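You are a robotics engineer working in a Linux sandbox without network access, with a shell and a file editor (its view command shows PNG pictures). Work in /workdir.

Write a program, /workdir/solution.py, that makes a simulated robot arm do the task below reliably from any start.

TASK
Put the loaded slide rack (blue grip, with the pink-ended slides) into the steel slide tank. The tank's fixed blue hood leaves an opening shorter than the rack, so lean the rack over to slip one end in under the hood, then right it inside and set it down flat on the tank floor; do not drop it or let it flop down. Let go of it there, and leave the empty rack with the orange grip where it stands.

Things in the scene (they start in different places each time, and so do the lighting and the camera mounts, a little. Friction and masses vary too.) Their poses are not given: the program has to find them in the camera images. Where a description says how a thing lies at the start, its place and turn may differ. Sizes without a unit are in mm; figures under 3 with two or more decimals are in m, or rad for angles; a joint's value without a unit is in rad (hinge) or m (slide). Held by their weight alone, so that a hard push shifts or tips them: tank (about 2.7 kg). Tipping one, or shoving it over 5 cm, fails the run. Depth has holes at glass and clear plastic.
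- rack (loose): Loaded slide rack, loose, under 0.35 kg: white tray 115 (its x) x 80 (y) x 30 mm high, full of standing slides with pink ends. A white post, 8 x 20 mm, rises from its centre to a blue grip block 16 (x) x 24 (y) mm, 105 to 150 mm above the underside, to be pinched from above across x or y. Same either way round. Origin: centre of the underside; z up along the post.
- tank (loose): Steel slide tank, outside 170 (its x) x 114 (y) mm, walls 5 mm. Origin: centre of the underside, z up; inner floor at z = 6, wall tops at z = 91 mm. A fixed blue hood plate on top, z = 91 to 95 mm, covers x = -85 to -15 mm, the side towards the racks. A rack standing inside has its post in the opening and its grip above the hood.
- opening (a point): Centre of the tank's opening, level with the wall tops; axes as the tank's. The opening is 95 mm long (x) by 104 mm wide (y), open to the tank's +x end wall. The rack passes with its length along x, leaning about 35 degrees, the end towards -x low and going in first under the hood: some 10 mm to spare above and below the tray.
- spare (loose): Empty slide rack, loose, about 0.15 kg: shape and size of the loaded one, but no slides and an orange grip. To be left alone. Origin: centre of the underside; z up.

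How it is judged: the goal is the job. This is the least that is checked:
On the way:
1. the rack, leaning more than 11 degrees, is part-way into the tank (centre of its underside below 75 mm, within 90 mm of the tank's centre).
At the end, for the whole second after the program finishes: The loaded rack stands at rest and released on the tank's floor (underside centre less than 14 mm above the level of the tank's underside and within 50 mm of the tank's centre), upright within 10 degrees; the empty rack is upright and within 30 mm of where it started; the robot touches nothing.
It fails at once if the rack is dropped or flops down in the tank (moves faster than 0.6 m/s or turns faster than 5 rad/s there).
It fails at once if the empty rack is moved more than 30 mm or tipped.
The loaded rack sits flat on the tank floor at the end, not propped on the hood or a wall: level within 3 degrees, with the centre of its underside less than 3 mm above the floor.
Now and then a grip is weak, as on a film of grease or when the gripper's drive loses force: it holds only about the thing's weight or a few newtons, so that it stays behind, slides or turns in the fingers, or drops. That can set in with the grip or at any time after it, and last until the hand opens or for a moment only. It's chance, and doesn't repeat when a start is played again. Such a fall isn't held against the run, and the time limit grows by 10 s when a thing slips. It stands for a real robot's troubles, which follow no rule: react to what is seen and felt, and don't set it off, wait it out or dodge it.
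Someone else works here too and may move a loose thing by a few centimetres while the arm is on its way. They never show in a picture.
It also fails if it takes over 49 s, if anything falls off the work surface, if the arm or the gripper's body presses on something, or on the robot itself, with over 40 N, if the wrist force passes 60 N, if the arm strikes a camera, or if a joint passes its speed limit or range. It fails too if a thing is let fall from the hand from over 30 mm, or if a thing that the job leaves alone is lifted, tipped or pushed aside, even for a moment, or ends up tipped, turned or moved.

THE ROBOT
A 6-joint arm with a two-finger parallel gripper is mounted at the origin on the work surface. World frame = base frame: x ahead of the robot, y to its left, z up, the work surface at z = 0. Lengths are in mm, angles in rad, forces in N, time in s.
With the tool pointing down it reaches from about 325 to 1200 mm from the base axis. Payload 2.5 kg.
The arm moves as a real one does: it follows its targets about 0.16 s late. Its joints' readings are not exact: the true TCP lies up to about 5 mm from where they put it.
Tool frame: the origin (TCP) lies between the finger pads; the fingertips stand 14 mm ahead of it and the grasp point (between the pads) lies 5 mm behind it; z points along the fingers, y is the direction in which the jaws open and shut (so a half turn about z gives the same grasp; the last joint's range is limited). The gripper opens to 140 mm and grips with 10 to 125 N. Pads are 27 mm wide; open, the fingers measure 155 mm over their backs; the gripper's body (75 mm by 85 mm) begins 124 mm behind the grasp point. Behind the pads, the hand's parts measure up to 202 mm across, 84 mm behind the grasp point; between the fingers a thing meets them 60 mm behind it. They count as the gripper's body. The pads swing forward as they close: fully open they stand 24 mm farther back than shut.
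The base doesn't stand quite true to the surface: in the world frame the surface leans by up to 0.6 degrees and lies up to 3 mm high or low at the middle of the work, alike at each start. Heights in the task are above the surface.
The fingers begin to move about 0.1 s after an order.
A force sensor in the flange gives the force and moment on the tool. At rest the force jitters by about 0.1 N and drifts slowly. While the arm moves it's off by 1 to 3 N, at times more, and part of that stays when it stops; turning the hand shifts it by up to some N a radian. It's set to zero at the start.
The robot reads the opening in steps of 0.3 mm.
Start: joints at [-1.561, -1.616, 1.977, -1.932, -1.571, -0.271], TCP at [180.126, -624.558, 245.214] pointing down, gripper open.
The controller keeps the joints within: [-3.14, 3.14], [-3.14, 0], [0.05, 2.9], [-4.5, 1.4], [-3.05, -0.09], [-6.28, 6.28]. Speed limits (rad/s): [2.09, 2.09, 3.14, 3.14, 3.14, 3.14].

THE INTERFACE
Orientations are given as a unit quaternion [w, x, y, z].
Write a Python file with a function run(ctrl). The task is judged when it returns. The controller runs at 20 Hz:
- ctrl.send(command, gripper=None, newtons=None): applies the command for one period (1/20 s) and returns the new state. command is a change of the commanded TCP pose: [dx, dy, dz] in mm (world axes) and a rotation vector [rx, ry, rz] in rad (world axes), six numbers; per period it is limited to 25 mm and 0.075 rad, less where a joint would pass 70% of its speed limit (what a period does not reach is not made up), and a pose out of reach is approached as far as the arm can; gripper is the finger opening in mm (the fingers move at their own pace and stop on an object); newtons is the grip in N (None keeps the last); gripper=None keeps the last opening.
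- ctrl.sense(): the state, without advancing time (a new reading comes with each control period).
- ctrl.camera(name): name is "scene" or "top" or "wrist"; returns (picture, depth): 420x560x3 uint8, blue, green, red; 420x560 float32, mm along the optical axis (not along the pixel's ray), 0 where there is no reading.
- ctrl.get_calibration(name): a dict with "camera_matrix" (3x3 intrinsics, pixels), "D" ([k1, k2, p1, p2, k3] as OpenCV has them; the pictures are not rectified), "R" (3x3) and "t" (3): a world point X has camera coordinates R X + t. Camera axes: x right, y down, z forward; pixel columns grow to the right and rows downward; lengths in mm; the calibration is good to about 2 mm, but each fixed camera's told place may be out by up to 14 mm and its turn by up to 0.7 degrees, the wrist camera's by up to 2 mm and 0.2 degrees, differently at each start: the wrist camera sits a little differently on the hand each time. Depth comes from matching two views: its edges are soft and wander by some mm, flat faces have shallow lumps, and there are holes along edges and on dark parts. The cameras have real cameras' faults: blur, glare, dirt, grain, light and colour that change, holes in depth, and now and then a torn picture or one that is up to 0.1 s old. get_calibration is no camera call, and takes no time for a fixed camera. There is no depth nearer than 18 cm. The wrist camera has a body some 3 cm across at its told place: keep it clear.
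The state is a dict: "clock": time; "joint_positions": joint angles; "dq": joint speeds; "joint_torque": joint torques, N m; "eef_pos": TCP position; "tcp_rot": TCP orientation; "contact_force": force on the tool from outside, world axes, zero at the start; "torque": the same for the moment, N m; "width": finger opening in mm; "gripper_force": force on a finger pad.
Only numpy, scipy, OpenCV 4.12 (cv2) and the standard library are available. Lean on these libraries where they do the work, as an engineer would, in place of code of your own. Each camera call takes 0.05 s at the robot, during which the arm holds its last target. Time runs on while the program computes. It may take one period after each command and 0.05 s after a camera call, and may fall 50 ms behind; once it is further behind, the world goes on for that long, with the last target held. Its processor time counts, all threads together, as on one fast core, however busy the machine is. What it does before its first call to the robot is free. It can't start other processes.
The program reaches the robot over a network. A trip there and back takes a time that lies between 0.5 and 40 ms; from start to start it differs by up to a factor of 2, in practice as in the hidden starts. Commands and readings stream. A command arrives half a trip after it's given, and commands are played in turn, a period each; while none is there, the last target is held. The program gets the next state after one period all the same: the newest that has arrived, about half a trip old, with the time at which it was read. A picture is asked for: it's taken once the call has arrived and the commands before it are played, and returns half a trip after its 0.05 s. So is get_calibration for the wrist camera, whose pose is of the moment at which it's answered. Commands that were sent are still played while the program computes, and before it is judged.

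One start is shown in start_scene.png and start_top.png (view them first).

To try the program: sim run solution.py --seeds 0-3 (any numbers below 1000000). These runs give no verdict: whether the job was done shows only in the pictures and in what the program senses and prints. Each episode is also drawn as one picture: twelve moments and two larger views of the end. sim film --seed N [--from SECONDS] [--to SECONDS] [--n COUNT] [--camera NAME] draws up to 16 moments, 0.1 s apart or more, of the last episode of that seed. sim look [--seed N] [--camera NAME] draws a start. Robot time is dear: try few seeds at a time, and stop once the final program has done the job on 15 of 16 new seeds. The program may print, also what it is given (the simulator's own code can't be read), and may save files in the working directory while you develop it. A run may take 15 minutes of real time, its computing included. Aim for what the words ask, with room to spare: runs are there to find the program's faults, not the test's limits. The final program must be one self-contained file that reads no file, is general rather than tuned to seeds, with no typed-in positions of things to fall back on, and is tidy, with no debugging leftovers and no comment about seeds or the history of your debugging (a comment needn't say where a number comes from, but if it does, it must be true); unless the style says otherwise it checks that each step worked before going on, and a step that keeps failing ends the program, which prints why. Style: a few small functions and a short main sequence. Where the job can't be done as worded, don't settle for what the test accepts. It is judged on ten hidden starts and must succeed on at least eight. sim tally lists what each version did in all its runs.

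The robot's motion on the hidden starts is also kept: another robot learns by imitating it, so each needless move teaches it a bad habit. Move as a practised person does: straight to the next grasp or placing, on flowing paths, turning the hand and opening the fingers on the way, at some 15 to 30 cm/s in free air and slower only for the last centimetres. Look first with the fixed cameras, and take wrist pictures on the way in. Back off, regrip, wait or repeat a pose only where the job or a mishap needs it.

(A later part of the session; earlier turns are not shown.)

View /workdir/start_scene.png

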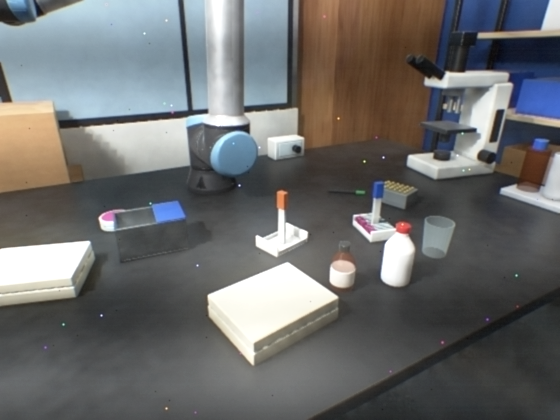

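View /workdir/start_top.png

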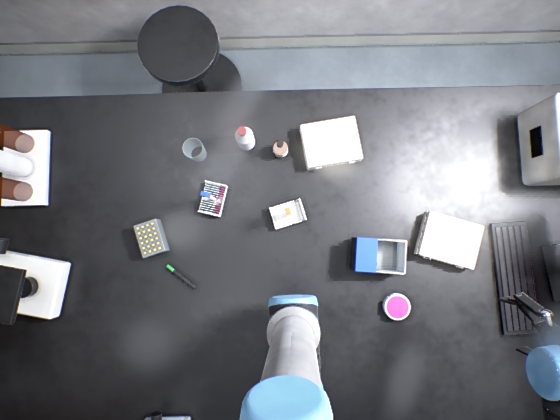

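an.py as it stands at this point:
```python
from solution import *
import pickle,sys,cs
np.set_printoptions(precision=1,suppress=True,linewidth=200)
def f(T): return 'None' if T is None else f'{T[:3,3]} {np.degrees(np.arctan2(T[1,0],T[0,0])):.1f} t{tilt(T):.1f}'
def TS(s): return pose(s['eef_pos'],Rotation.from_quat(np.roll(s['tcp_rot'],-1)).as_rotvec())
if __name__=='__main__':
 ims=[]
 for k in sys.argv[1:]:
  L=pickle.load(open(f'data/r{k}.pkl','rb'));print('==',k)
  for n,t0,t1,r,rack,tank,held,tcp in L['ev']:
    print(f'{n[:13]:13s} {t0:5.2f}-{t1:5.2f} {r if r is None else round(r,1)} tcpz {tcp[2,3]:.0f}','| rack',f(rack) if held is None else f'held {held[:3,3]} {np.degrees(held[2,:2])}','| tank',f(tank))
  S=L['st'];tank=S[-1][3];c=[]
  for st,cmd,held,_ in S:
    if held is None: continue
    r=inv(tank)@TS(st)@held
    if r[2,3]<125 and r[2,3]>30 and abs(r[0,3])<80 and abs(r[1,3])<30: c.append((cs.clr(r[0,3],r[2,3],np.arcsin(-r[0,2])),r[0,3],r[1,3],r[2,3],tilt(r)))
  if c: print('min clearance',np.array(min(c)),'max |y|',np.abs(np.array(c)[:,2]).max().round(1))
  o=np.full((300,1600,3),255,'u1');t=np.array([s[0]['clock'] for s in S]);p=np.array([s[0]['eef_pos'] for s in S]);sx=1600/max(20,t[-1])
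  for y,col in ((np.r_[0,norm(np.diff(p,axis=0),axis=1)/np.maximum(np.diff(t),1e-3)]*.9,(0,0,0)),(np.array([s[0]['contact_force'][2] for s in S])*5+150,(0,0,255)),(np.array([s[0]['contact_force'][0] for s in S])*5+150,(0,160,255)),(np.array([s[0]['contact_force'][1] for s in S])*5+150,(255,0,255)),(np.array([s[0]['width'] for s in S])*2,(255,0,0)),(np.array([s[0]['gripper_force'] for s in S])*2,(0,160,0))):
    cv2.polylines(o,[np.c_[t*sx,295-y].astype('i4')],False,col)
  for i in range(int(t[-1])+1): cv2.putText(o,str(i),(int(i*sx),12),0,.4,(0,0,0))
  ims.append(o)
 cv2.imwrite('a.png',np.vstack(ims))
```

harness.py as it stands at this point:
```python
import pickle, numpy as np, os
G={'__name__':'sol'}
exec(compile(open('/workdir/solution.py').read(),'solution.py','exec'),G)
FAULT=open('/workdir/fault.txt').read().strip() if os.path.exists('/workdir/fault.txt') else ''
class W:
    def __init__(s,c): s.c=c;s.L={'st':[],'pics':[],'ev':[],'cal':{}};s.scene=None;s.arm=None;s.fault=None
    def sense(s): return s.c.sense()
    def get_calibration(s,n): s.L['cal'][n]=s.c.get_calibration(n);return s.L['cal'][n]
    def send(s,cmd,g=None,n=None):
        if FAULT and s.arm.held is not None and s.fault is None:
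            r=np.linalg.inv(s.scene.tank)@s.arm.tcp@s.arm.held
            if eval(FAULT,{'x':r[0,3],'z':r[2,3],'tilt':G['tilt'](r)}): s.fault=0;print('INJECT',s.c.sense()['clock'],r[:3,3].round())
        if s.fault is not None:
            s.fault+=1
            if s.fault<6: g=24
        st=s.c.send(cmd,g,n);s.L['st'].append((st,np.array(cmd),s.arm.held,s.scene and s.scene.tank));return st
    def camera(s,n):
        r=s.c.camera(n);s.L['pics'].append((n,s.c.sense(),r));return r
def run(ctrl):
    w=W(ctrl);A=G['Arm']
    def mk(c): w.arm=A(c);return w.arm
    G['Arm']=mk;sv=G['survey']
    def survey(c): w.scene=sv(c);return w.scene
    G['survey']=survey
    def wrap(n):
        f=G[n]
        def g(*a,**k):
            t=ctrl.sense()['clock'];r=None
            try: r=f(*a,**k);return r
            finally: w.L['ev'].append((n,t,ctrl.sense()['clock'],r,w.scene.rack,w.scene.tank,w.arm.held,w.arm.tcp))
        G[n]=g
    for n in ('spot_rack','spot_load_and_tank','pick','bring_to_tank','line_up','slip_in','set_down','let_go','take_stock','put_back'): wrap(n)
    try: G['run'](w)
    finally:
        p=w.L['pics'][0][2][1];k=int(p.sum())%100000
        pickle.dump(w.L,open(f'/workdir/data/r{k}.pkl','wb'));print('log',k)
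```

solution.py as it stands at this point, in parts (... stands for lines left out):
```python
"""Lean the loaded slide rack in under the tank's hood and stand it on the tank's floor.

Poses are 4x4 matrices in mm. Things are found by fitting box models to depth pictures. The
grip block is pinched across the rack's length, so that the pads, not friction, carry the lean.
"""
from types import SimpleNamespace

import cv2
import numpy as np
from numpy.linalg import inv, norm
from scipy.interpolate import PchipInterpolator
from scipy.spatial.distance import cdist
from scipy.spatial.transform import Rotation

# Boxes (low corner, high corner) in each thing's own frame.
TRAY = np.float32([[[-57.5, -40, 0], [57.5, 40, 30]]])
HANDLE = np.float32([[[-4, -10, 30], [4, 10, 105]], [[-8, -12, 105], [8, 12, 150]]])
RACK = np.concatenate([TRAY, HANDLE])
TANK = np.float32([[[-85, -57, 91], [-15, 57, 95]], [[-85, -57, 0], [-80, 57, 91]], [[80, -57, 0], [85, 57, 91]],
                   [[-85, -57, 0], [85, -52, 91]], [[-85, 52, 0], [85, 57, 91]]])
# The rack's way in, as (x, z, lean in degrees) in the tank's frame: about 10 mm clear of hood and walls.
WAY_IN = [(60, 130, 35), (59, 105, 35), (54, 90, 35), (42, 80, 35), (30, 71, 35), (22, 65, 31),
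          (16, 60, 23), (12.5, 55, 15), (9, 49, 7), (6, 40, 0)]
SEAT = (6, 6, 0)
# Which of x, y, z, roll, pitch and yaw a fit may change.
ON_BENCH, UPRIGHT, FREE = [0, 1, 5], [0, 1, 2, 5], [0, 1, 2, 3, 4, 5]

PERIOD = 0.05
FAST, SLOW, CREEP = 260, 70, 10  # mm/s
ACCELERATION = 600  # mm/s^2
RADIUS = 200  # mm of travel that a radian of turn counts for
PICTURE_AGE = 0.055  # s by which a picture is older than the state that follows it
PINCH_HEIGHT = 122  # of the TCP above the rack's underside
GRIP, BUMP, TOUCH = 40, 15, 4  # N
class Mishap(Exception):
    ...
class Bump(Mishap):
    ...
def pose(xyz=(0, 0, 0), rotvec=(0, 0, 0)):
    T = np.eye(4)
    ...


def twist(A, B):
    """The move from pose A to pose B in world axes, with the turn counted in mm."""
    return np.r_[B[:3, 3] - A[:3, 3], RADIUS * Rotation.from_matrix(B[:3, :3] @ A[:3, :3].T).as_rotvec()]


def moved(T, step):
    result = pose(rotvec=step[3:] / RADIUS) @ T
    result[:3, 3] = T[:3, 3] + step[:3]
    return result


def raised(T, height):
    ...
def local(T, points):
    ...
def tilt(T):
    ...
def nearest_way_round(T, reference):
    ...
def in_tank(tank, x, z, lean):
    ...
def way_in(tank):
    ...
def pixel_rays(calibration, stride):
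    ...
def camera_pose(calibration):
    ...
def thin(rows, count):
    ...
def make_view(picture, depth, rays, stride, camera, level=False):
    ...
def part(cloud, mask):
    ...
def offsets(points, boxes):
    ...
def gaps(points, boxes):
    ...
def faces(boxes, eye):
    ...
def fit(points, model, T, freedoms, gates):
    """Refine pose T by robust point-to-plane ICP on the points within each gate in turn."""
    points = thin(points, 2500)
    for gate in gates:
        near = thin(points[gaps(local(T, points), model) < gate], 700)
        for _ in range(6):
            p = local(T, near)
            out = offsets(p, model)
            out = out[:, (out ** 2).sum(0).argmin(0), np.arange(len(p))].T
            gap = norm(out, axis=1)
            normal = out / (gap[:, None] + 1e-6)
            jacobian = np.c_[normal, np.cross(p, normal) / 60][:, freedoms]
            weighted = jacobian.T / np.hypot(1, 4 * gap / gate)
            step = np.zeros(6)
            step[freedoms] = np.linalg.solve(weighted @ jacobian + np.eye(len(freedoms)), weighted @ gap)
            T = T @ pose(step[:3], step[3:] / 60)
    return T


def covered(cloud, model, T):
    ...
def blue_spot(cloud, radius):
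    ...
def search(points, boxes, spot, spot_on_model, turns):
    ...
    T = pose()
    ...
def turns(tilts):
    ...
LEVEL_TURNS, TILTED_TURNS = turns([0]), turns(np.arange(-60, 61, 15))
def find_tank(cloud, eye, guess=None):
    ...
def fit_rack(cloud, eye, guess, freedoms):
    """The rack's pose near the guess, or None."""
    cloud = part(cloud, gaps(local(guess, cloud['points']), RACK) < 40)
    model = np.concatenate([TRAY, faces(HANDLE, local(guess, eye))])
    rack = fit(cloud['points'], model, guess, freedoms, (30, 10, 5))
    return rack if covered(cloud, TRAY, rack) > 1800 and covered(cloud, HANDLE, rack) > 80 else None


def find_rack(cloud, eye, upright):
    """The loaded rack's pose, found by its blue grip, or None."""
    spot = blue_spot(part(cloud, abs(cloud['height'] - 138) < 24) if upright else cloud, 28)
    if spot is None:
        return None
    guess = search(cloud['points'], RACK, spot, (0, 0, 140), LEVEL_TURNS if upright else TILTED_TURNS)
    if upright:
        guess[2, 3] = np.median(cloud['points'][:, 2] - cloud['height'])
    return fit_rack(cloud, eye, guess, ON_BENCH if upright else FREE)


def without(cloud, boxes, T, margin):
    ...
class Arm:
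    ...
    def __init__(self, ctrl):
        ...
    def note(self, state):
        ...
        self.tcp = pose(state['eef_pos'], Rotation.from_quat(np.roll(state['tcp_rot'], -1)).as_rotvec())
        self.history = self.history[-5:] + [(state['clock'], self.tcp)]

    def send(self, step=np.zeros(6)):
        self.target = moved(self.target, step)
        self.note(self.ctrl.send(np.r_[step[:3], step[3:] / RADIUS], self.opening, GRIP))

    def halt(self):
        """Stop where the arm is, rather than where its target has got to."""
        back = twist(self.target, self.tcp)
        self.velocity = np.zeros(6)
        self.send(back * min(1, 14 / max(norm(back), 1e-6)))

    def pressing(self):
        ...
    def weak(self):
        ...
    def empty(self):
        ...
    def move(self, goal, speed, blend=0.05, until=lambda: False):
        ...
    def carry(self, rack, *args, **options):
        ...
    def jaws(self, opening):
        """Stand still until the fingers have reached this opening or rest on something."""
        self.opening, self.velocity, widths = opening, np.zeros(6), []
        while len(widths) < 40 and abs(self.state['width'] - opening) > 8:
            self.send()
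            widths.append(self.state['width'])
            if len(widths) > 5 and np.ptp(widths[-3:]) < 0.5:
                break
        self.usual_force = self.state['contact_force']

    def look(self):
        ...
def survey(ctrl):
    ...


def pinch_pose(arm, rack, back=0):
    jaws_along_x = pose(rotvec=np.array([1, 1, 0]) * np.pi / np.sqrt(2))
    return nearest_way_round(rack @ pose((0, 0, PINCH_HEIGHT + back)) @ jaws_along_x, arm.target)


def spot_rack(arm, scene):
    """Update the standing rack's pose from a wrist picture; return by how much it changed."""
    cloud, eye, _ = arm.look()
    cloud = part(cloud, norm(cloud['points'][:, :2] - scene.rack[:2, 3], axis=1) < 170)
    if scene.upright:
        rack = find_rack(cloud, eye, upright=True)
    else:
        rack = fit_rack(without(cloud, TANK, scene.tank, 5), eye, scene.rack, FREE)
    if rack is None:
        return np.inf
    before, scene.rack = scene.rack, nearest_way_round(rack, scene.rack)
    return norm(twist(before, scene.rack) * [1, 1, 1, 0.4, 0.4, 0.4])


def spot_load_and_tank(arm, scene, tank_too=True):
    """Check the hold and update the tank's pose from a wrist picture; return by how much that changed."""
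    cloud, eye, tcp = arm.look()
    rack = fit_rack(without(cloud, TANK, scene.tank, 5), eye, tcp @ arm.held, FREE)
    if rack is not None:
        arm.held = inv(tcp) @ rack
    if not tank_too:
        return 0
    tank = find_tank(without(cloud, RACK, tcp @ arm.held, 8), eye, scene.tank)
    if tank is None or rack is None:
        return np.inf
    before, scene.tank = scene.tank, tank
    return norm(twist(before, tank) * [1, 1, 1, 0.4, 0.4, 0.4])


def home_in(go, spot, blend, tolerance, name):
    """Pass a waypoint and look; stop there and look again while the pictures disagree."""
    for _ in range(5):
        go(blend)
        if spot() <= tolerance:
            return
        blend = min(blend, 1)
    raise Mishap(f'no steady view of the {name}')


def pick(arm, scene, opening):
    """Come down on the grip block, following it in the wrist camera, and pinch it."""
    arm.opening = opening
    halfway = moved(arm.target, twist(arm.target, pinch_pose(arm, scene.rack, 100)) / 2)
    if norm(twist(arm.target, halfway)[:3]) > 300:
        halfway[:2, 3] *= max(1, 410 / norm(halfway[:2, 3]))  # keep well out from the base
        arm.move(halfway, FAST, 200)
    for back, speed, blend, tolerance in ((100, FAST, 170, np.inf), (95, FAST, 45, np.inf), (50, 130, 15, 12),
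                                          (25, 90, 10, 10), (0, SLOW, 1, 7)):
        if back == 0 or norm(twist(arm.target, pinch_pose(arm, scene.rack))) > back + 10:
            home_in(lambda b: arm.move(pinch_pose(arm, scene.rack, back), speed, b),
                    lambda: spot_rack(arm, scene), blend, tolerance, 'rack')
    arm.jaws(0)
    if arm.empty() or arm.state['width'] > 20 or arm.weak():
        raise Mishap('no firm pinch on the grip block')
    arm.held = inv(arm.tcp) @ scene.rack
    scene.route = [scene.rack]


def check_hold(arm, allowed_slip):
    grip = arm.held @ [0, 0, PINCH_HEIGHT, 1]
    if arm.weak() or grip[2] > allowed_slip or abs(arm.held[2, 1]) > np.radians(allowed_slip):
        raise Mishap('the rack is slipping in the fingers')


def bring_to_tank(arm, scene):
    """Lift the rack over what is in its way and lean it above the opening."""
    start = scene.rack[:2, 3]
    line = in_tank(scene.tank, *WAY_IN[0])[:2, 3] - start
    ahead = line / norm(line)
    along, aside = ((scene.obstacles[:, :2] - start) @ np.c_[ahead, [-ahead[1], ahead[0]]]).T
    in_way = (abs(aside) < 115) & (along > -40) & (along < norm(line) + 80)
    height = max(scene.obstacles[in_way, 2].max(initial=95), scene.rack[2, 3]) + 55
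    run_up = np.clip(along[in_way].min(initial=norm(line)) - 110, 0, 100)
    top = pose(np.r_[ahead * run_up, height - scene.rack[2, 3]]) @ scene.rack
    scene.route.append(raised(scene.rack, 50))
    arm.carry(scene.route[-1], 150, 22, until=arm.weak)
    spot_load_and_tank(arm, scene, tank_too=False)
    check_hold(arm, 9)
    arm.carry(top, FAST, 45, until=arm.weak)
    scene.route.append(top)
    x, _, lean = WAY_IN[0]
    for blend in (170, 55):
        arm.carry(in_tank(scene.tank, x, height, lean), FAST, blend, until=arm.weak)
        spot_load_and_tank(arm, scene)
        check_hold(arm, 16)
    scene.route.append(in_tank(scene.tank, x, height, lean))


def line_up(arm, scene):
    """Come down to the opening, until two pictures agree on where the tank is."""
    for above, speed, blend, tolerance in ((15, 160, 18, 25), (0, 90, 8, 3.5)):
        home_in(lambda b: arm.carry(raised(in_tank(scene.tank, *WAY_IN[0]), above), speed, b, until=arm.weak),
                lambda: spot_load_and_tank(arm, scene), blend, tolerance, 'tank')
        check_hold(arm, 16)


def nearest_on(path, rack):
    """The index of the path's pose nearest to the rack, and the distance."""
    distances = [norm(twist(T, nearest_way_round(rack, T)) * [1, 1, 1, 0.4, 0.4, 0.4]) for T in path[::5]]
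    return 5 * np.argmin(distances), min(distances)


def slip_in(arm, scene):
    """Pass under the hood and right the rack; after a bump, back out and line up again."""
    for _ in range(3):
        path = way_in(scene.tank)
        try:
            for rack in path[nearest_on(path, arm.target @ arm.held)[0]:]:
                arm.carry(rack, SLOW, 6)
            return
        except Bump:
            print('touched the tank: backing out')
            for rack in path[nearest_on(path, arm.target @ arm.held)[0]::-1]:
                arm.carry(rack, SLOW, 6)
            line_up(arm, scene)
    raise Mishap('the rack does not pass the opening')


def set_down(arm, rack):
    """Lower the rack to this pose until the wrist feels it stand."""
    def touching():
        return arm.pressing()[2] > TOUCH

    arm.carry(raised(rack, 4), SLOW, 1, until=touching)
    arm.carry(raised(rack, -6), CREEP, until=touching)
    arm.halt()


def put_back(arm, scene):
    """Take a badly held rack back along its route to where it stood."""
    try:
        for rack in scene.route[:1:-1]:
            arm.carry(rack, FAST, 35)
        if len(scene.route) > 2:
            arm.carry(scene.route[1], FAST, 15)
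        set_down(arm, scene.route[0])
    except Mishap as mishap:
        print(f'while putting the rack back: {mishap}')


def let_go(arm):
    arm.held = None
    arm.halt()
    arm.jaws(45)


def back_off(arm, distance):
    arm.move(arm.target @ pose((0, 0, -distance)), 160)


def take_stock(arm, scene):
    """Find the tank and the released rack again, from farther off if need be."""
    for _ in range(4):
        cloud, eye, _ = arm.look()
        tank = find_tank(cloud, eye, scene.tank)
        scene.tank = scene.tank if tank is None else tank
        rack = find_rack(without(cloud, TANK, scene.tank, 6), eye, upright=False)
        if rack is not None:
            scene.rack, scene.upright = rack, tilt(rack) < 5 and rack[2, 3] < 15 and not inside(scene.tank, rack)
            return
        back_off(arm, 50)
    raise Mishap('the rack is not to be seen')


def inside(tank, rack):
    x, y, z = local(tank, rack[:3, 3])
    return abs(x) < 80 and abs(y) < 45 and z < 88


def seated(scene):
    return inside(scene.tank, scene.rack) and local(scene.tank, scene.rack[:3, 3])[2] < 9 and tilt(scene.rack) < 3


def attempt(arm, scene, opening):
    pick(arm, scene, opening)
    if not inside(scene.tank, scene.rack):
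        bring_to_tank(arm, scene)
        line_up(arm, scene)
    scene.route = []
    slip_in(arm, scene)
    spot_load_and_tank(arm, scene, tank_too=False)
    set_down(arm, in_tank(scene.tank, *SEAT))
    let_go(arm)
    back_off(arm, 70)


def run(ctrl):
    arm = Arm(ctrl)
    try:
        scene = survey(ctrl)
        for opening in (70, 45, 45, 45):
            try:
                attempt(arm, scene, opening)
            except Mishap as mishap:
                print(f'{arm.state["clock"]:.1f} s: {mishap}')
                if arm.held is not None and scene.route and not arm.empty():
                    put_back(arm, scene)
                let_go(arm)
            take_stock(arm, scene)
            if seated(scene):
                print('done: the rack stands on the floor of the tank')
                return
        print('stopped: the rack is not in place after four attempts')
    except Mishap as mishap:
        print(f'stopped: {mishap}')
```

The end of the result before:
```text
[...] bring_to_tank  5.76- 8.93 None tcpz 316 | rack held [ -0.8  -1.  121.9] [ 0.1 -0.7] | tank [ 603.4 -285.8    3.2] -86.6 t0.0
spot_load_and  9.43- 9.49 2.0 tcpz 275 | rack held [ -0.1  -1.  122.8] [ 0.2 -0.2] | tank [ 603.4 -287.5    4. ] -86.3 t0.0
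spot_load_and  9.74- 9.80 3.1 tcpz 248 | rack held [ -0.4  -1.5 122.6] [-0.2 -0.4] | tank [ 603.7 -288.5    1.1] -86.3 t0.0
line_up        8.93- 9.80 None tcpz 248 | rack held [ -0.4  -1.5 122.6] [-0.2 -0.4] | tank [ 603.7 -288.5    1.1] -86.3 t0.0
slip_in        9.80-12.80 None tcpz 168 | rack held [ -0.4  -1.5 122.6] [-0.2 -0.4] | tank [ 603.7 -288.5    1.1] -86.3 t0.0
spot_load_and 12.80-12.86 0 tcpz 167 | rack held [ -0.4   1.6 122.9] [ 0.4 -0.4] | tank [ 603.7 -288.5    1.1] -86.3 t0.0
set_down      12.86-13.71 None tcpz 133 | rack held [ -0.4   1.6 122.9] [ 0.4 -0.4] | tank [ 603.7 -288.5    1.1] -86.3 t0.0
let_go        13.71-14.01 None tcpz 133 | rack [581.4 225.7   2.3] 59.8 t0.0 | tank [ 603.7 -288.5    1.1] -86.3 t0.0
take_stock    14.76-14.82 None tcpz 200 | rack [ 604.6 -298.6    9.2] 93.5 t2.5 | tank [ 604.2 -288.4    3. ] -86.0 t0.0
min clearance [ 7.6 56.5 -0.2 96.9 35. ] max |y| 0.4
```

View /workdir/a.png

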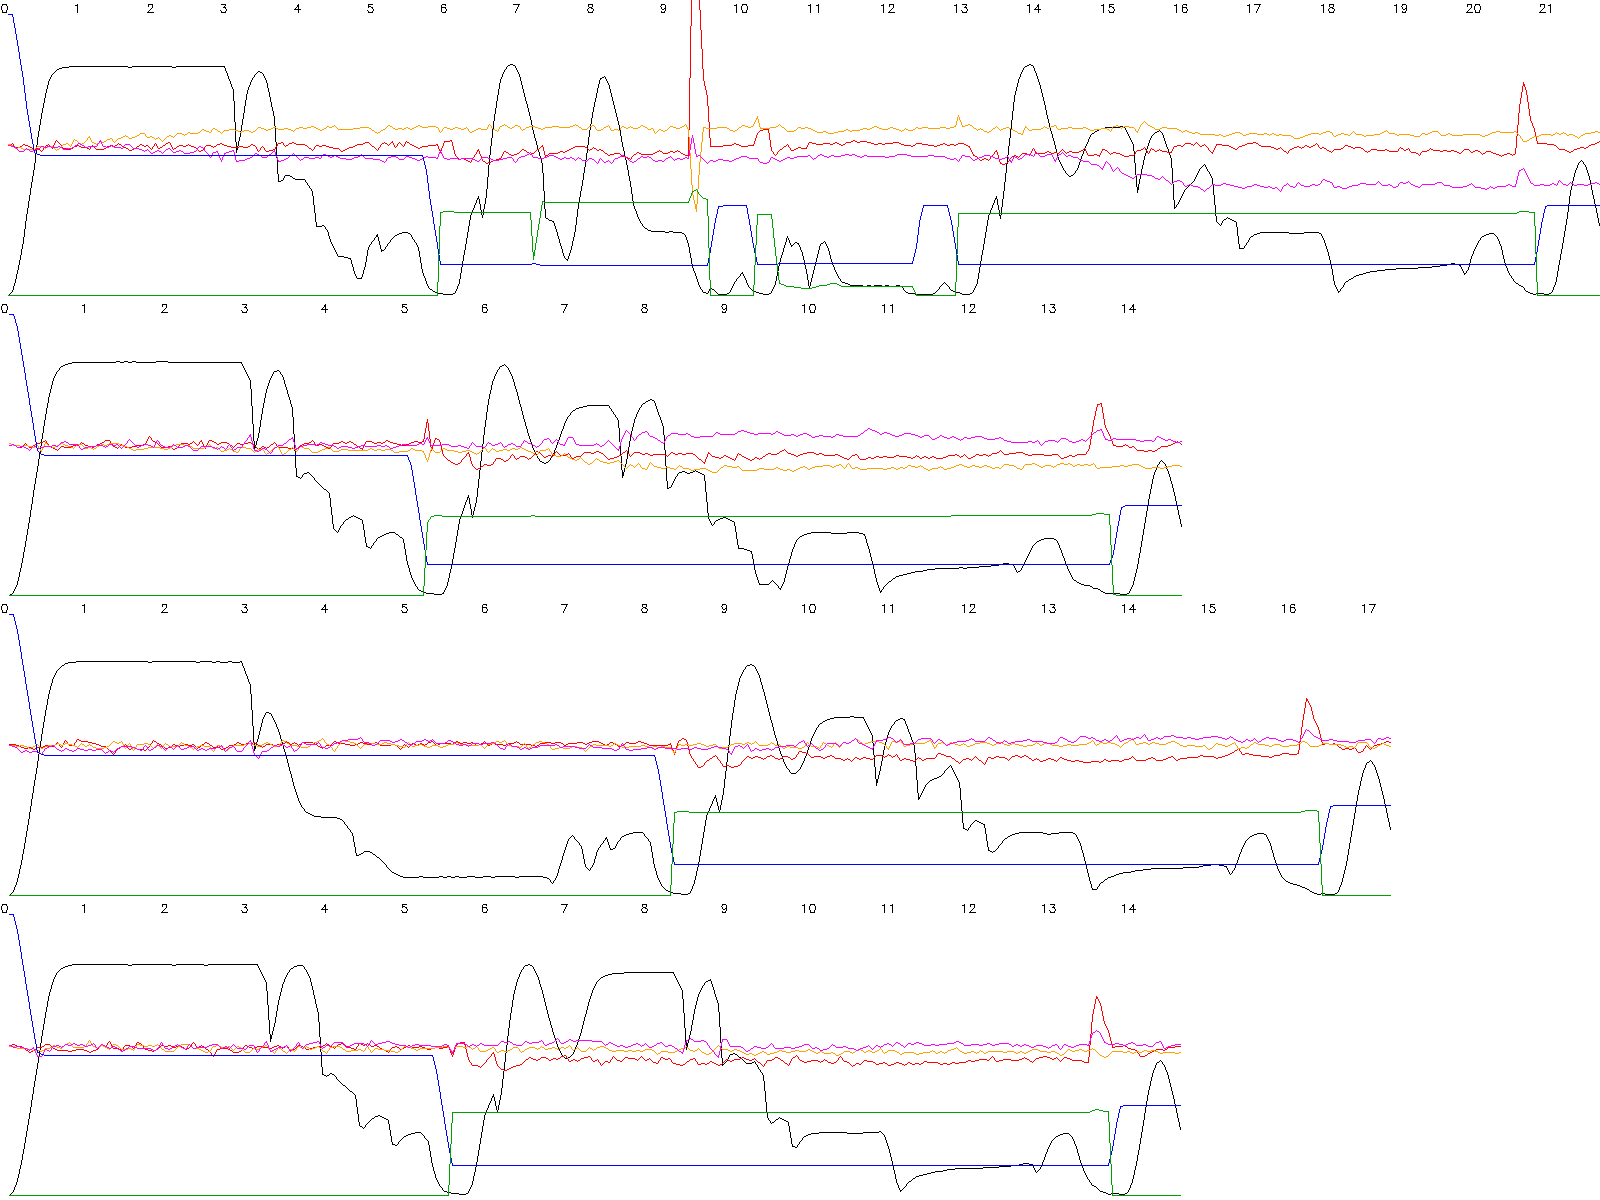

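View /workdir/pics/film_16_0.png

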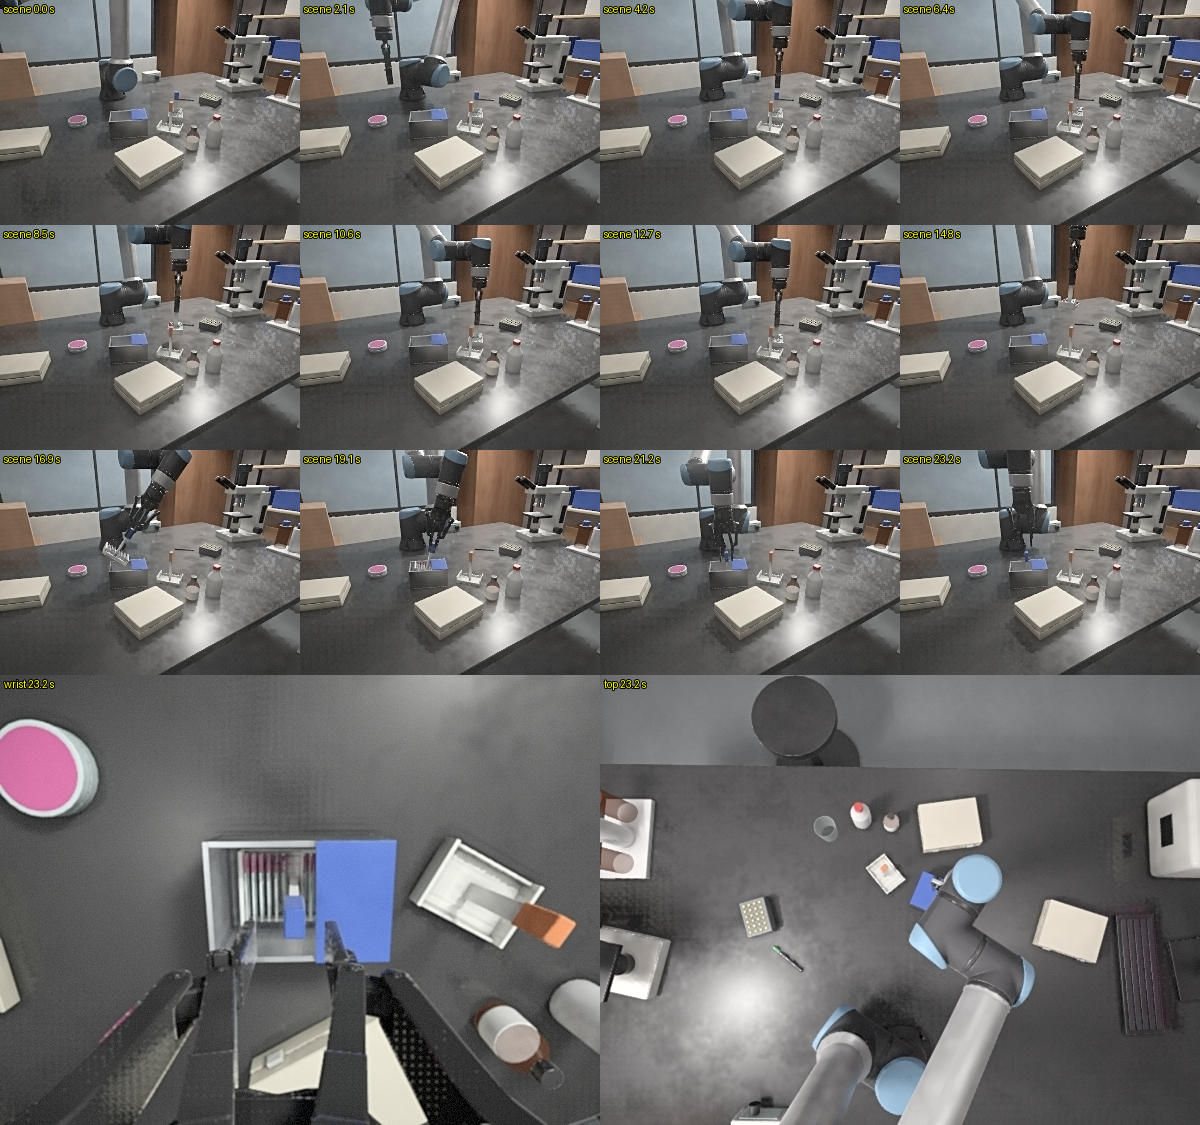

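```bash
cd /workdir; cat > rp.py <<'E'
from an import *
import solution as S
def views(k):
    L=pickle.load(open(f'data/r{k}.pkl','rb'));cw=L['cal']['wrist'];st=[s[0] for s in L['st']]
    mount=inv(TS(L['pics'][0][1]))@camera_pose(cw);r=pixel_rays(cw,2);out=[]
    for n,s,(im,d) in L['pics']:
        if n!='wrist':continue
        a=Arm.__new__(Arm);a.mount,a.rays,a.history,a.velocity=mount,r,[],np.zeros(6)
        for q in [q for q in st if q['clock']<s['clock']][-4:]:a.note(q)
        class C:
            camera=staticmethod(lambda n:(im,d));sense=staticmethod(lambda:s)
        a.ctrl=C;ev=min([e for e in L['ev'] if e[0] in('spot_rack','spot_load_and_tank','take_stock')],key=lambda e:abs(e[2]-s['clock']))
        out.append((ev,im,d,*a.look()))
    return out
E
cat > t4.py <<'E'
from rp import *
V=views(55680);V0=views(40928)
cv2.imwrite('a.png',np.hstack([V[0][1],V0[-5][1],V0[-7][1]]))
src=open('solution.py').read()
for name,reps in (('base',[]),('cauchy',[('np.hypot(1, 4 * gap / gate)','(1 + (4 * gap / gate) ** 2)')]),('cauchy3',[('np.hypot(1, 4 * gap / gate)','(1 + (4 * gap / gate) ** 2)'),('(30, 10, 5)','(40, 12, 4, 2)'),('700','1200')])):
  s=src
  for a,b in reps:s=s.replace(a,b)
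  g={};exec(s,g);print(name)
  for k in (40928,35904,55680,27456):
    V=views(k);ev,im,d,cl,eye,tcp=V[-1];R=g['find_rack'](without(cl,TANK,ev[5],6),eye,False);q=inv(ev[5])@R
    H=[]
    for ev,im,d,cl,eye,tcp in V[-7:-1]:
      if ev[6] is None:continue
      R=g['fit_rack'](without(cl,TANK,ev[5],5),eye,tcp@ev[6],FREE)
      if R is not None:h=inv(tcp)@R;H.append(np.r_[h[:3,3],np.degrees(h[2,:2])])
    print(' ',f(q),np.degrees(q[2,:2]),'held mean',np.mean(H[:-1],0),'sd',np.std(H[:-1],0),'last',H[-1])
E
OMP_NUM_THREADS=1 python3 t4.py
```

View /workdir/a.png

```text
base
  [10.6 -1.6  6.4] -179.8 t2.5 [-2.4  0.5] held mean [  0.4  -0.7 121.9   0.6  -0.1] sd [0.2 0.  0.2 0.3 0.1] last [  0.   -1.  122.1   0.8  -0. ]
  [10.1  0.2  6. ] 178.3 t2.8 [-2.7  0.2] held mean [  0.3  -0.1 123.3  -0.6  -0.3] sd [0.2 0.5 0.3 0.2 0.1] last [  0.8  -2.4 123.4   1.1  -0.4]
  [8.5 0.  6.4] -179.4 t2.4 [-2.4  0.1] held mean [  0.3   0.1 121.7  -0.2   0.3] sd [0.1 0.3 0.5 0.2 0.1] last [ -0.1   2.8 122.    0.1   0. ]
  [ 9.6 -0.4  6.2] 179.9 t2.4 [-2.4  0.3] held mean [ -0.4  -1.  122.3   0.1  -0.4] sd [0.3 0.3 0.5 0.2 0.2] last [ -0.4   1.6 122.9   0.4  -0.4]
cauchy
  [10.5 -1.8  6.4] 179.9 t2.5 [-2.4  0.6] held mean [  0.5  -0.6 121.9   0.7  -0.2] sd [0.3 0.1 0.3 0.3 0.1] last [  0.   -1.1 122.2   1.1  -0. ]
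  [10.2  0.2  6. ] 178.2 t2.7 [-2.7  0.2] held mean [  0.3  -0.2 123.3  -0.6  -0.3] sd [0.2 0.3 0.3 0.2 0.1] last [  0.8  -2.2 123.4   0.9  -0.5]
  [8.6 0.6 6.4] -179.9 t2.4 [-2.4 -0.1] held mean [  0.4  -0.1 121.7  -0.3   0.3] sd [0.1 0.1 0.4 0.2 0.1] last [ -0.2   2.5 122.   -0.    0. ]
  [ 9.6 -0.1  6.2] -180.0 t2.4 [-2.4  0.2] held mean [ -0.4  -0.6 122.3   0.1  -0.4] sd [0.2 0.9 0.5 0.2 0.2] last [ -0.4   1.8 122.9   0.4  -0.4]
cauchy3
  [10.4 -2.1  6.5] 179.8 t2.8 [-2.7  0.7] held mean [  0.4  -0.8 121.8   0.5  -0.1] sd [0.3 0.4 0.4 0.1 0.2] last [  0.   -0.9 122.1   1.   -0. ]
  [10.1  0.2  5.9] 178.1 t2.7 [-2.6  0.3] held mean [  0.3   0.  123.2  -0.7  -0.3] sd [0.3 0.4 0.4 0.2 0.2] last [  0.8  -2.6 123.5   1.1  -0.5]
  [9.3 1.  6.5] 179.5 t2.7 [-2.7 -0.3] held mean [  0.4  -0.1 121.7  -0.3   0.3] sd [0.2 0.1 0.4 0.1 0.1] last [ -0.3   2.3 122.   -0.1   0. ]
  [10.1  0.4  6.3] -180.0 t2.5 [-2.5 -0. ] held mean [ -0.3  -0.6 122.4  -0.   -0.4] sd [0.1 0.9 0.4 0.2 0.1] last [ -0.4   2.  122.9   1.   -0.4]
```

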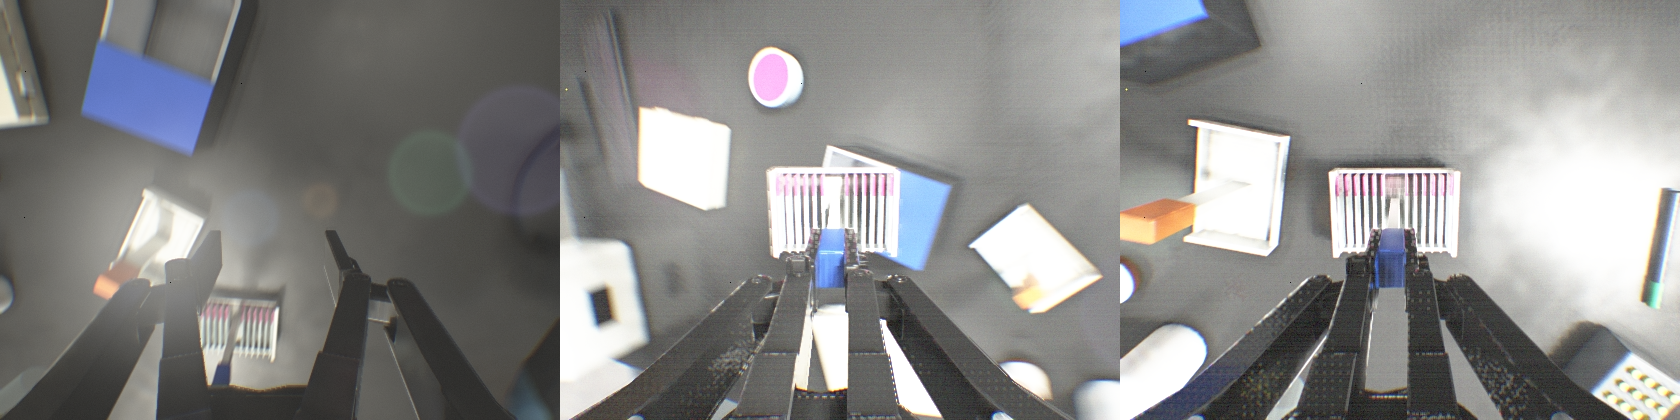

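```bash
cd /workdir; python3 - <<'E'
s=open('solution.py').read()
def rep(a,b):
    global s
    assert s.count(a)==1,a
    s=s.replace(a,b)
rep("[[-85, -57, 0], [85, -52, 91]], [[-85, 52, 0], [85, 57, 91]]])","[[-85, -57, 0], [85, -52, 91]], [[-85, 52, 0], [85, 57, 91]], [[-85, -57, 0], [85, 57, 6]]])")
rep("[(60, 130, 35), (59, 105, 35), (54, 90, 35), (42, 80, 35), (30, 71, 35), (22, 65, 31),","[(67, 130, 35), (67, 108, 35), (59, 92, 35), (44, 80, 35), (30, 71, 35), (22, 65, 31),")
rep("ON_BENCH, UPRIGHT, FREE = [0, 1, 5], [0, 1, 2, 5], [0, 1, 2, 3, 4, 5]","ON_BENCH, UPRIGHT, PINCHED, FREE = [0, 1, 5], [0, 1, 2, 5], [0, 1, 2, 3], [0, 1, 2, 3, 4, 5]")
rep("from types import","from contextlib import suppress\nfrom types import")
rep('''def moved(T, step):''','''def apart(A, B):
    """About how far a rack's corners move from pose A to pose B."""
    return norm(twist(A, B) * [1, 1, 1, 0.4, 0.4, 0.4])


def moved(T, step):''')
rep('''def find_rack(cloud, eye, upright):
    """The loaded rack's pose, found by its blue grip, or None."""
''','''def find_rack(cloud, eye, upright, headings=LEVEL_TURNS):
    """The loaded rack's pose, found by its blue grip, or None."""
''')
rep("(0, 0, 140), LEVEL_TURNS if","(0, 0, 140), headings if")
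a=s.index("    def halt(self):");b=s.index("    def jaws(")
s=s[:a]+'''    def stand(self, periods):
        self.velocity = np.zeros(6)
        for _ in range(periods):
            self.send()

    def steer(self, velocity):
        change = velocity - self.velocity
        self.velocity = self.velocity + change * min(1, ACCELERATION * PERIOD / max(norm(change), 1e-6))
        self.send(self.velocity * PERIOD)

    def brake(self):
        while norm(self.velocity) > 1:
            self.steer(np.zeros(6))
        self.stand(3)

    def halt(self):
        """Stop where the arm is, rather than where its target has got to."""
        back = twist(self.target, self.tcp)
        self.velocity = np.zeros(6)
        self.send(back * min(1, 14 / max(norm(back), 1e-6)))

    def pressing(self):
        return self.state['contact_force'] - self.usual_force

    def weak(self):
        return self.state['gripper_force'] < 0.7 * GRIP

    def empty(self):
        return self.state['width'] < 8

    def move(self, goal, speed, blend=0.05, until=lambda: False):
        """Head for the goal and return True, still moving, within blend of it; False if until() comes first."""
        while norm(error := twist(self.target, goal)) > blend:
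            if until():
                return False
            pace = min(speed, np.sqrt(1.3 * ACCELERATION * norm(error)), norm(error) / PERIOD)
            self.steer(error / norm(error) * pace)
            if norm(self.pressing()) > BUMP:
                self.halt()
                self.stand(5)
                self.usual_force = self.state['contact_force']
                raise Bump('pressed on something')
            self.usual_force = self.usual_force + 0.05 * self.pressing()
            if self.held is not None and self.empty():
                self.brake()
                raise Mishap('the rack slipped out of the hand')
        return True

    def carry(self, rack, speed, blend=0.05, until=lambda: False):
        """Move so that the held rack comes to this pose."""
        return self.move(nearest_way_round(rack, self.target @ self.held) @ inv(self.held), speed, blend, until)

'''+s[b:]
rep('''        self.opening, self.velocity, widths = opening, np.zeros(6), []
        while len(widths) < 40 and abs(self.state['width'] - opening) > 8:
            self.send()''','''        self.opening, widths = opening, []
        while len(widths) < 40 and abs(self.state['width'] - opening) > 8:
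            self.stand(1)''')
s=s[:s.index("def spot_rack(")]+'''def spot_rack(arm, scene):
    """Update the standing rack's pose from a wrist picture; return by how much it changed."""
    cloud, eye, _ = arm.look()
    cloud = part(cloud, norm(cloud['points'][:, :2] - scene.rack[:2, 3], axis=1) < 170)
    if scene.upright:
        alike = abs(LEVEL_TURNS[:, :, 0] @ scene.rack[:3, 0]) > np.cos(np.radians(45))
        rack = find_rack(cloud, eye, True, LEVEL_TURNS[alike])
    else:
        rack = fit_rack(without(cloud, TANK, scene.tank, 5), eye, scene.rack, FREE)
    if rack is None:
        return np.inf
    before, scene.rack = scene.rack, nearest_way_round(rack, scene.rack)
    return apart(before, scene.rack)


def spot_load(arm, scene):
    """Update the rack's pose in the hand from a wrist picture; return the rest of the picture, or None."""
    for _ in range(3):
        cloud, eye, tcp = arm.look()
        rack = fit_rack(without(cloud, TANK, scene.tank, 5), eye, tcp @ arm.held, PINCHED)
        if rack is not None:
            arm.held = inv(tcp) @ rack
            return without(cloud, RACK, rack, 8), eye
        arm.steer(np.zeros(6))
    raise Mishap('the rack is not to be seen in the hand')


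def check_hold(arm, scene, allowed_slip, tank_too=True):
    """Check the hold and update the tank's pose; return by how much that changed."""
    cloud, eye = spot_load(arm, scene)
    slide, swing = (arm.held @ [0, 0, PINCH_HEIGHT, 1])[2], np.degrees(abs(arm.held[2, 1]))
    if arm.weak() or max(slide, swing) > allowed_slip:
        raise Mishap('the rack is slipping in the fingers')
    tank = find_tank(cloud, eye, scene.tank) if tank_too else scene.tank
    if tank is None:
        return np.inf
    change = apart(scene.tank, tank)
    scene.tank = tank if change > 3 else moved(tank, twist(tank, scene.tank) / 2)
    return change


def home_in(arm, go, spot, blend, tolerance):
    """Pass a waypoint and look; stop there and look again while the pictures disagree."""
    for _ in range(6):
        arrived = go(blend)
        if not arrived:
            arm.brake()
        if spot() <= tolerance and arrived:
            return
        if arrived:
            blend = 1
    raise Mishap('the wrist pictures do not agree')


def offset_from_pinch(arm, rack):
    """How far the hand is behind its pinch on the rack, and how far out of line with it."""
    pinch = pinch_pose(arm, rack)
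    back = -local(pinch, arm.target[:3, 3])[2]
    return back, apart(pinch_pose(arm, rack, back), arm.target)


def back_off(arm, distance):
    if distance > 8:
        arm.move(arm.target @ pose((0, 0, -distance)), 160)


def pick(arm, scene, opening):
    """Come down on the grip block, following it in the wrist camera, and pinch it."""
    arm.opening = opening
    back_now, out_of_line = offset_from_pinch(arm, scene.rack)
    if out_of_line > 11:
        back_off(arm, min(75 - back_now, 75))
    halfway = moved(arm.target, twist(arm.target, pinch_pose(arm, scene.rack, 95)) / 2)
    if norm(twist(arm.target, halfway)[:3]) > 300:
        halfway[:2, 3] *= max(1, 410 / norm(halfway[:2, 3]))  # keep well out from the base
        arm.move(halfway, FAST, 200)
    for back, speed, blend, tolerance in ((95, FAST, 55, np.inf), (52, 160, 15, 25), (25, 100, 10, 10), (0, SLOW, 1, 7)):
        if back == 0 or back < back_now - 10 or out_of_line > 11:
            home_in(arm, lambda b: arm.move(pinch_pose(arm, scene.rack, back), speed, b),
                    lambda: spot_rack(arm, scene), blend, tolerance)
    arm.jaws(0)
    if arm.empty() or arm.state['width'] > 20 or arm.weak():
        raise Mishap('no firm pinch on the grip block')
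    arm.held = inv(arm.tcp) @ scene.rack
    arm.held[:3, :3] = np.round(arm.held[:3, :3])  # the pads square the rack to the hand
    scene.route = [scene.rack]


def plan_lift(scene):
    """The top of the lift: above all that stands on the way to the tank, and as far along as is free."""
    start = scene.rack[:2, 3]
    line = in_tank(scene.tank, *WAY_IN[0])[:2, 3] - start
    ahead = line / norm(line)
    along, aside = ((scene.obstacles[:, :2] - start) @ np.c_[ahead, [-ahead[1], ahead[0]]]).T
    in_way = (abs(aside) < 115) & (along > -40) & (along < norm(line) + 80)
    height = max(scene.obstacles[in_way, 2].max(initial=95), scene.rack[2, 3]) + 55
    run_up = np.clip(along[in_way].min(initial=norm(line)) - 110, 0, 100)
    return pose(np.r_[ahead * run_up, height - scene.rack[2, 3]]) @ scene.rack


def bring_to_tank(arm, scene):
    """Lift the rack, make sure that it came along, and lean it on the way to the opening."""
    scene.route += [raised(scene.rack, 50), plan_lift(scene)]
    home_in(arm, lambda b: arm.carry(scene.route[1], 150, b, arm.weak), lambda: check_hold(arm, scene, 9, False), 22, 1)
    while not arm.carry(scene.route[2], FAST, 45, arm.weak):
        arm.brake()
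        check_hold(arm, scene, 14, False)
    above = max(scene.route[2][2, 3] - WAY_IN[0][1], 20)
    home_in(arm, lambda b: arm.carry(raised(way_in(scene.tank)[0], above), FAST, b, arm.weak),
            lambda: check_hold(arm, scene, 14), 50, np.inf)
    scene.route.append(raised(way_in(scene.tank)[0], above))


def line_up(arm, scene):
    """Come down to the opening, until two pictures agree on where the tank is."""
    for above, speed, blend, tolerance in ((15, 160, 16, 25), (0, 90, 7, 3)):
        home_in(arm, lambda b: arm.carry(raised(in_tank(scene.tank, *WAY_IN[0]), above), speed, b, arm.weak),
                lambda: check_hold(arm, scene, 14), blend, tolerance)


def nearest_on(path, rack):
    return 5 * np.argmin([apart(T, nearest_way_round(rack, T)) for T in path[::5]])


def slip_in(arm, scene):
    """Pass under the hood and right the rack; after a bump, back out and line up again."""
    for _ in range(3):
        path, was_weak = way_in(scene.tank), False
        try:
            for index in range(nearest_on(path, arm.target @ arm.held), len(path)):
                arm.carry(path[index], SLOW, 6)
                if arm.weak() != was_weak or index == len(path) // 3:
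                    was_weak = arm.weak()
                    spot_load(arm, scene)
            return
        except Bump:
            print('touched the tank: backing out')
            spot_load(arm, scene)
            for rack in path[nearest_on(path, arm.target @ arm.held)::-1]:
                arm.carry(rack, SLOW, 6)
            line_up(arm, scene)
    raise Mishap('the rack does not pass the opening')


def set_down(arm, scene, rack):
    """Lower the rack to this pose until the wrist feels it stand."""
    def touching():
        return arm.pressing()[2] > TOUCH

    def height():
        return (arm.target @ arm.held)[2, 3] - rack[2, 3]

    with suppress(Bump):
        if height() > 25:
            arm.carry(raised(rack, 12), 100, 10, touching)
        spot_load(arm, scene)
        if height() > 4:
            arm.carry(raised(rack, 3.5), 50, 1, touching)
        arm.carry(raised(rack, -4), CREEP, until=touching)
        arm.halt()


def put_back(arm, scene):
    """Take a badly held rack back along its route to where it stood."""
    arm.brake()
    if (arm.target @ arm.held)[2, 3] > scene.route[0][2, 3] + 60:
        for rack in scene.route[:0:-1]:
            arm.carry(rack, FAST, 30)
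    set_down(arm, scene, scene.route[0])


def let_go(arm):
    arm.held = None
    arm.jaws(45)


def inside(tank, rack):
    x, y, z = local(tank, rack[:3, 3])
    return abs(x) < 80 and abs(y) < 45 and z < 88


def take_stock(arm, scene):
    """Find the tank and the released rack again, from farther off if need be."""
    for _ in range(4):
        cloud, eye, _ = arm.look()
        tank = find_tank(cloud, eye, scene.tank)
        scene.tank = scene.tank if tank is None else tank
        rack = find_rack(without(cloud, TANK, scene.tank, 6), eye, upright=False)
        if rack is not None:
            scene.rack, scene.upright = rack, tilt(rack) < 5 and rack[2, 3] < 15 and not inside(scene.tank, rack)
            return
        back_off(arm, 50)
    raise Mishap('the rack is not to be seen standing anywhere near')


def seated(scene):
    return inside(scene.tank, scene.rack) and local(scene.tank, scene.rack[:3, 3])[2] < 9 and tilt(scene.rack) < 5


def attempt(arm, scene, opening):
    """One try at the job. Whatever happens, the hand is open and the rack at rest afterwards."""
    try:
        pick(arm, scene, opening)
        if not inside(scene.tank, scene.rack):
            bring_to_tank(arm, scene)
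            line_up(arm, scene)
        slip_in(arm, scene)
        set_down(arm, scene, in_tank(scene.tank, *SEAT))
        let_go(arm)
        back_off(arm, 70)
    except Mishap as mishap:
        print(f'{arm.state["clock"]:.1f} s: {mishap}')
        recover(arm, scene)


def recover(arm, scene):
    """Stand the rack down if it is still in the hand, and let go of it."""
    try:
        if arm.held is not None and not arm.empty():
            if inside(scene.tank, arm.tcp @ arm.held):
                slip_in(arm, scene)
                set_down(arm, scene, in_tank(scene.tank, *SEAT))
            else:
                put_back(arm, scene)
    except Mishap as mishap:
        print(f'{arm.state["clock"]:.1f} s: {mishap}')
        arm.brake()
        if not arm.empty() and not isinstance(mishap, Bump) and (arm.tcp @ arm.held)[2, 3] > 30:
            raise
    let_go(arm)


def run(ctrl):
    arm = Arm(ctrl)
    try:
        scene = survey(ctrl)
        for opening in (70, 45, 45, 45, 45):
            attempt(arm, scene, opening)
            take_stock(arm, scene)
            if seated(scene):
                back_off(arm, 65 - offset_from_pinch(arm, scene.rack)[0])
                print('done: the rack stands on the floor of the tank')
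                return
        print('stopped: the rack is not in place after five attempts')
    except Mishap as mishap:
        print(f'stopped: {mishap}')
'''
open('solution.py','w').write(s)
E
sed -i "s/'spot_load_and_tank'/'check_hold','spot_load'/" harness.py rp.py
sed -i "s/finally: w.L\['ev'\].append((n,t,ctrl.sense()\['clock'\],r,/finally: w.L['ev'].append((n,t,ctrl.sense()['clock'],None if n=='spot_load' else r,/" harness.py
sed -i "s/    print(f'{n\[:13\]/    if not(n=='spot_load' and any(e[0]=='check_hold' and e[1]==t0 for e in L['ev'])): print(f'{n[:13]/" an.py
sim run harness.py --seeds 4-9
```

```text
seed 4: ran (16.58 s)
  peaks (forces smoothed over 0.04 s; joint_speed as a share of its limit): {'wrist_N': 9.53, 'joint_speed': 0.34}
  printed:
    done: the rack stands on the floor of the tank
    log 46784
seed 5: ran (14.02 s, 0.06 s of it while the program computed)
  peaks (forces smoothed over 0.04 s; joint_speed as a share of its limit): {'wrist_N': 8.32, 'joint_speed': 0.27}
  printed:
    done: the rack stands on the floor of the tank
    log 11808
seed 6: ran (15.71 s, 0.06 s of it while the program computed)
  peaks (forces smoothed over 0.04 s; joint_speed as a share of its limit): {'wrist_N': 10.82, 'joint_speed': 0.28}
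  printed:
    done: the rack stands on the floor of the tank
    log 77856
seed 7: ran (16.28 s)
  peaks (forces smoothed over 0.04 s; joint_speed as a share of its limit): {'wrist_N': 9.63, 'joint_speed': 0.33}
  printed:
    done: the rack stands on the floor of the tank
    log 99104
seed 8: ran (15.36 s)
  peaks (forces smoothed over 0.04 s; joint_speed as a share of its limit): {'wrist_N': 12.93, 'joint_speed': 0.28}; upsets: ['rack was moved 16 mm at 4.0 s']
  printed:
    done: the rack stands on the floor of the tank
    log 28224
seed 9: ran (15.08 s)
  peaks (forces smoothed over 0.04 s; joint_speed as a share of its limit): {'wrist_N': 8.21, 'joint_speed': 0.34}; upsets: ['rack was moved 22 mm at 3.6 s']
  printed:
    done: the rack stands on the floor of the tank
    log 32448
seed 4 drawn, picture: /workdir/pics/film_22_4.png
seed 5 drawn, picture: /workdir/pics/film_22_5.png
seed 6 drawn, picture: /workdir/pics/film_22_6.png
seed 7 drawn, picture: /workdir/pics/film_22_7.png
seed 8 drawn, picture: /workdir/pics/film_22_8.png
seed 9 drawn, picture: /workdir/pics/film_22_9.png
6 run
```

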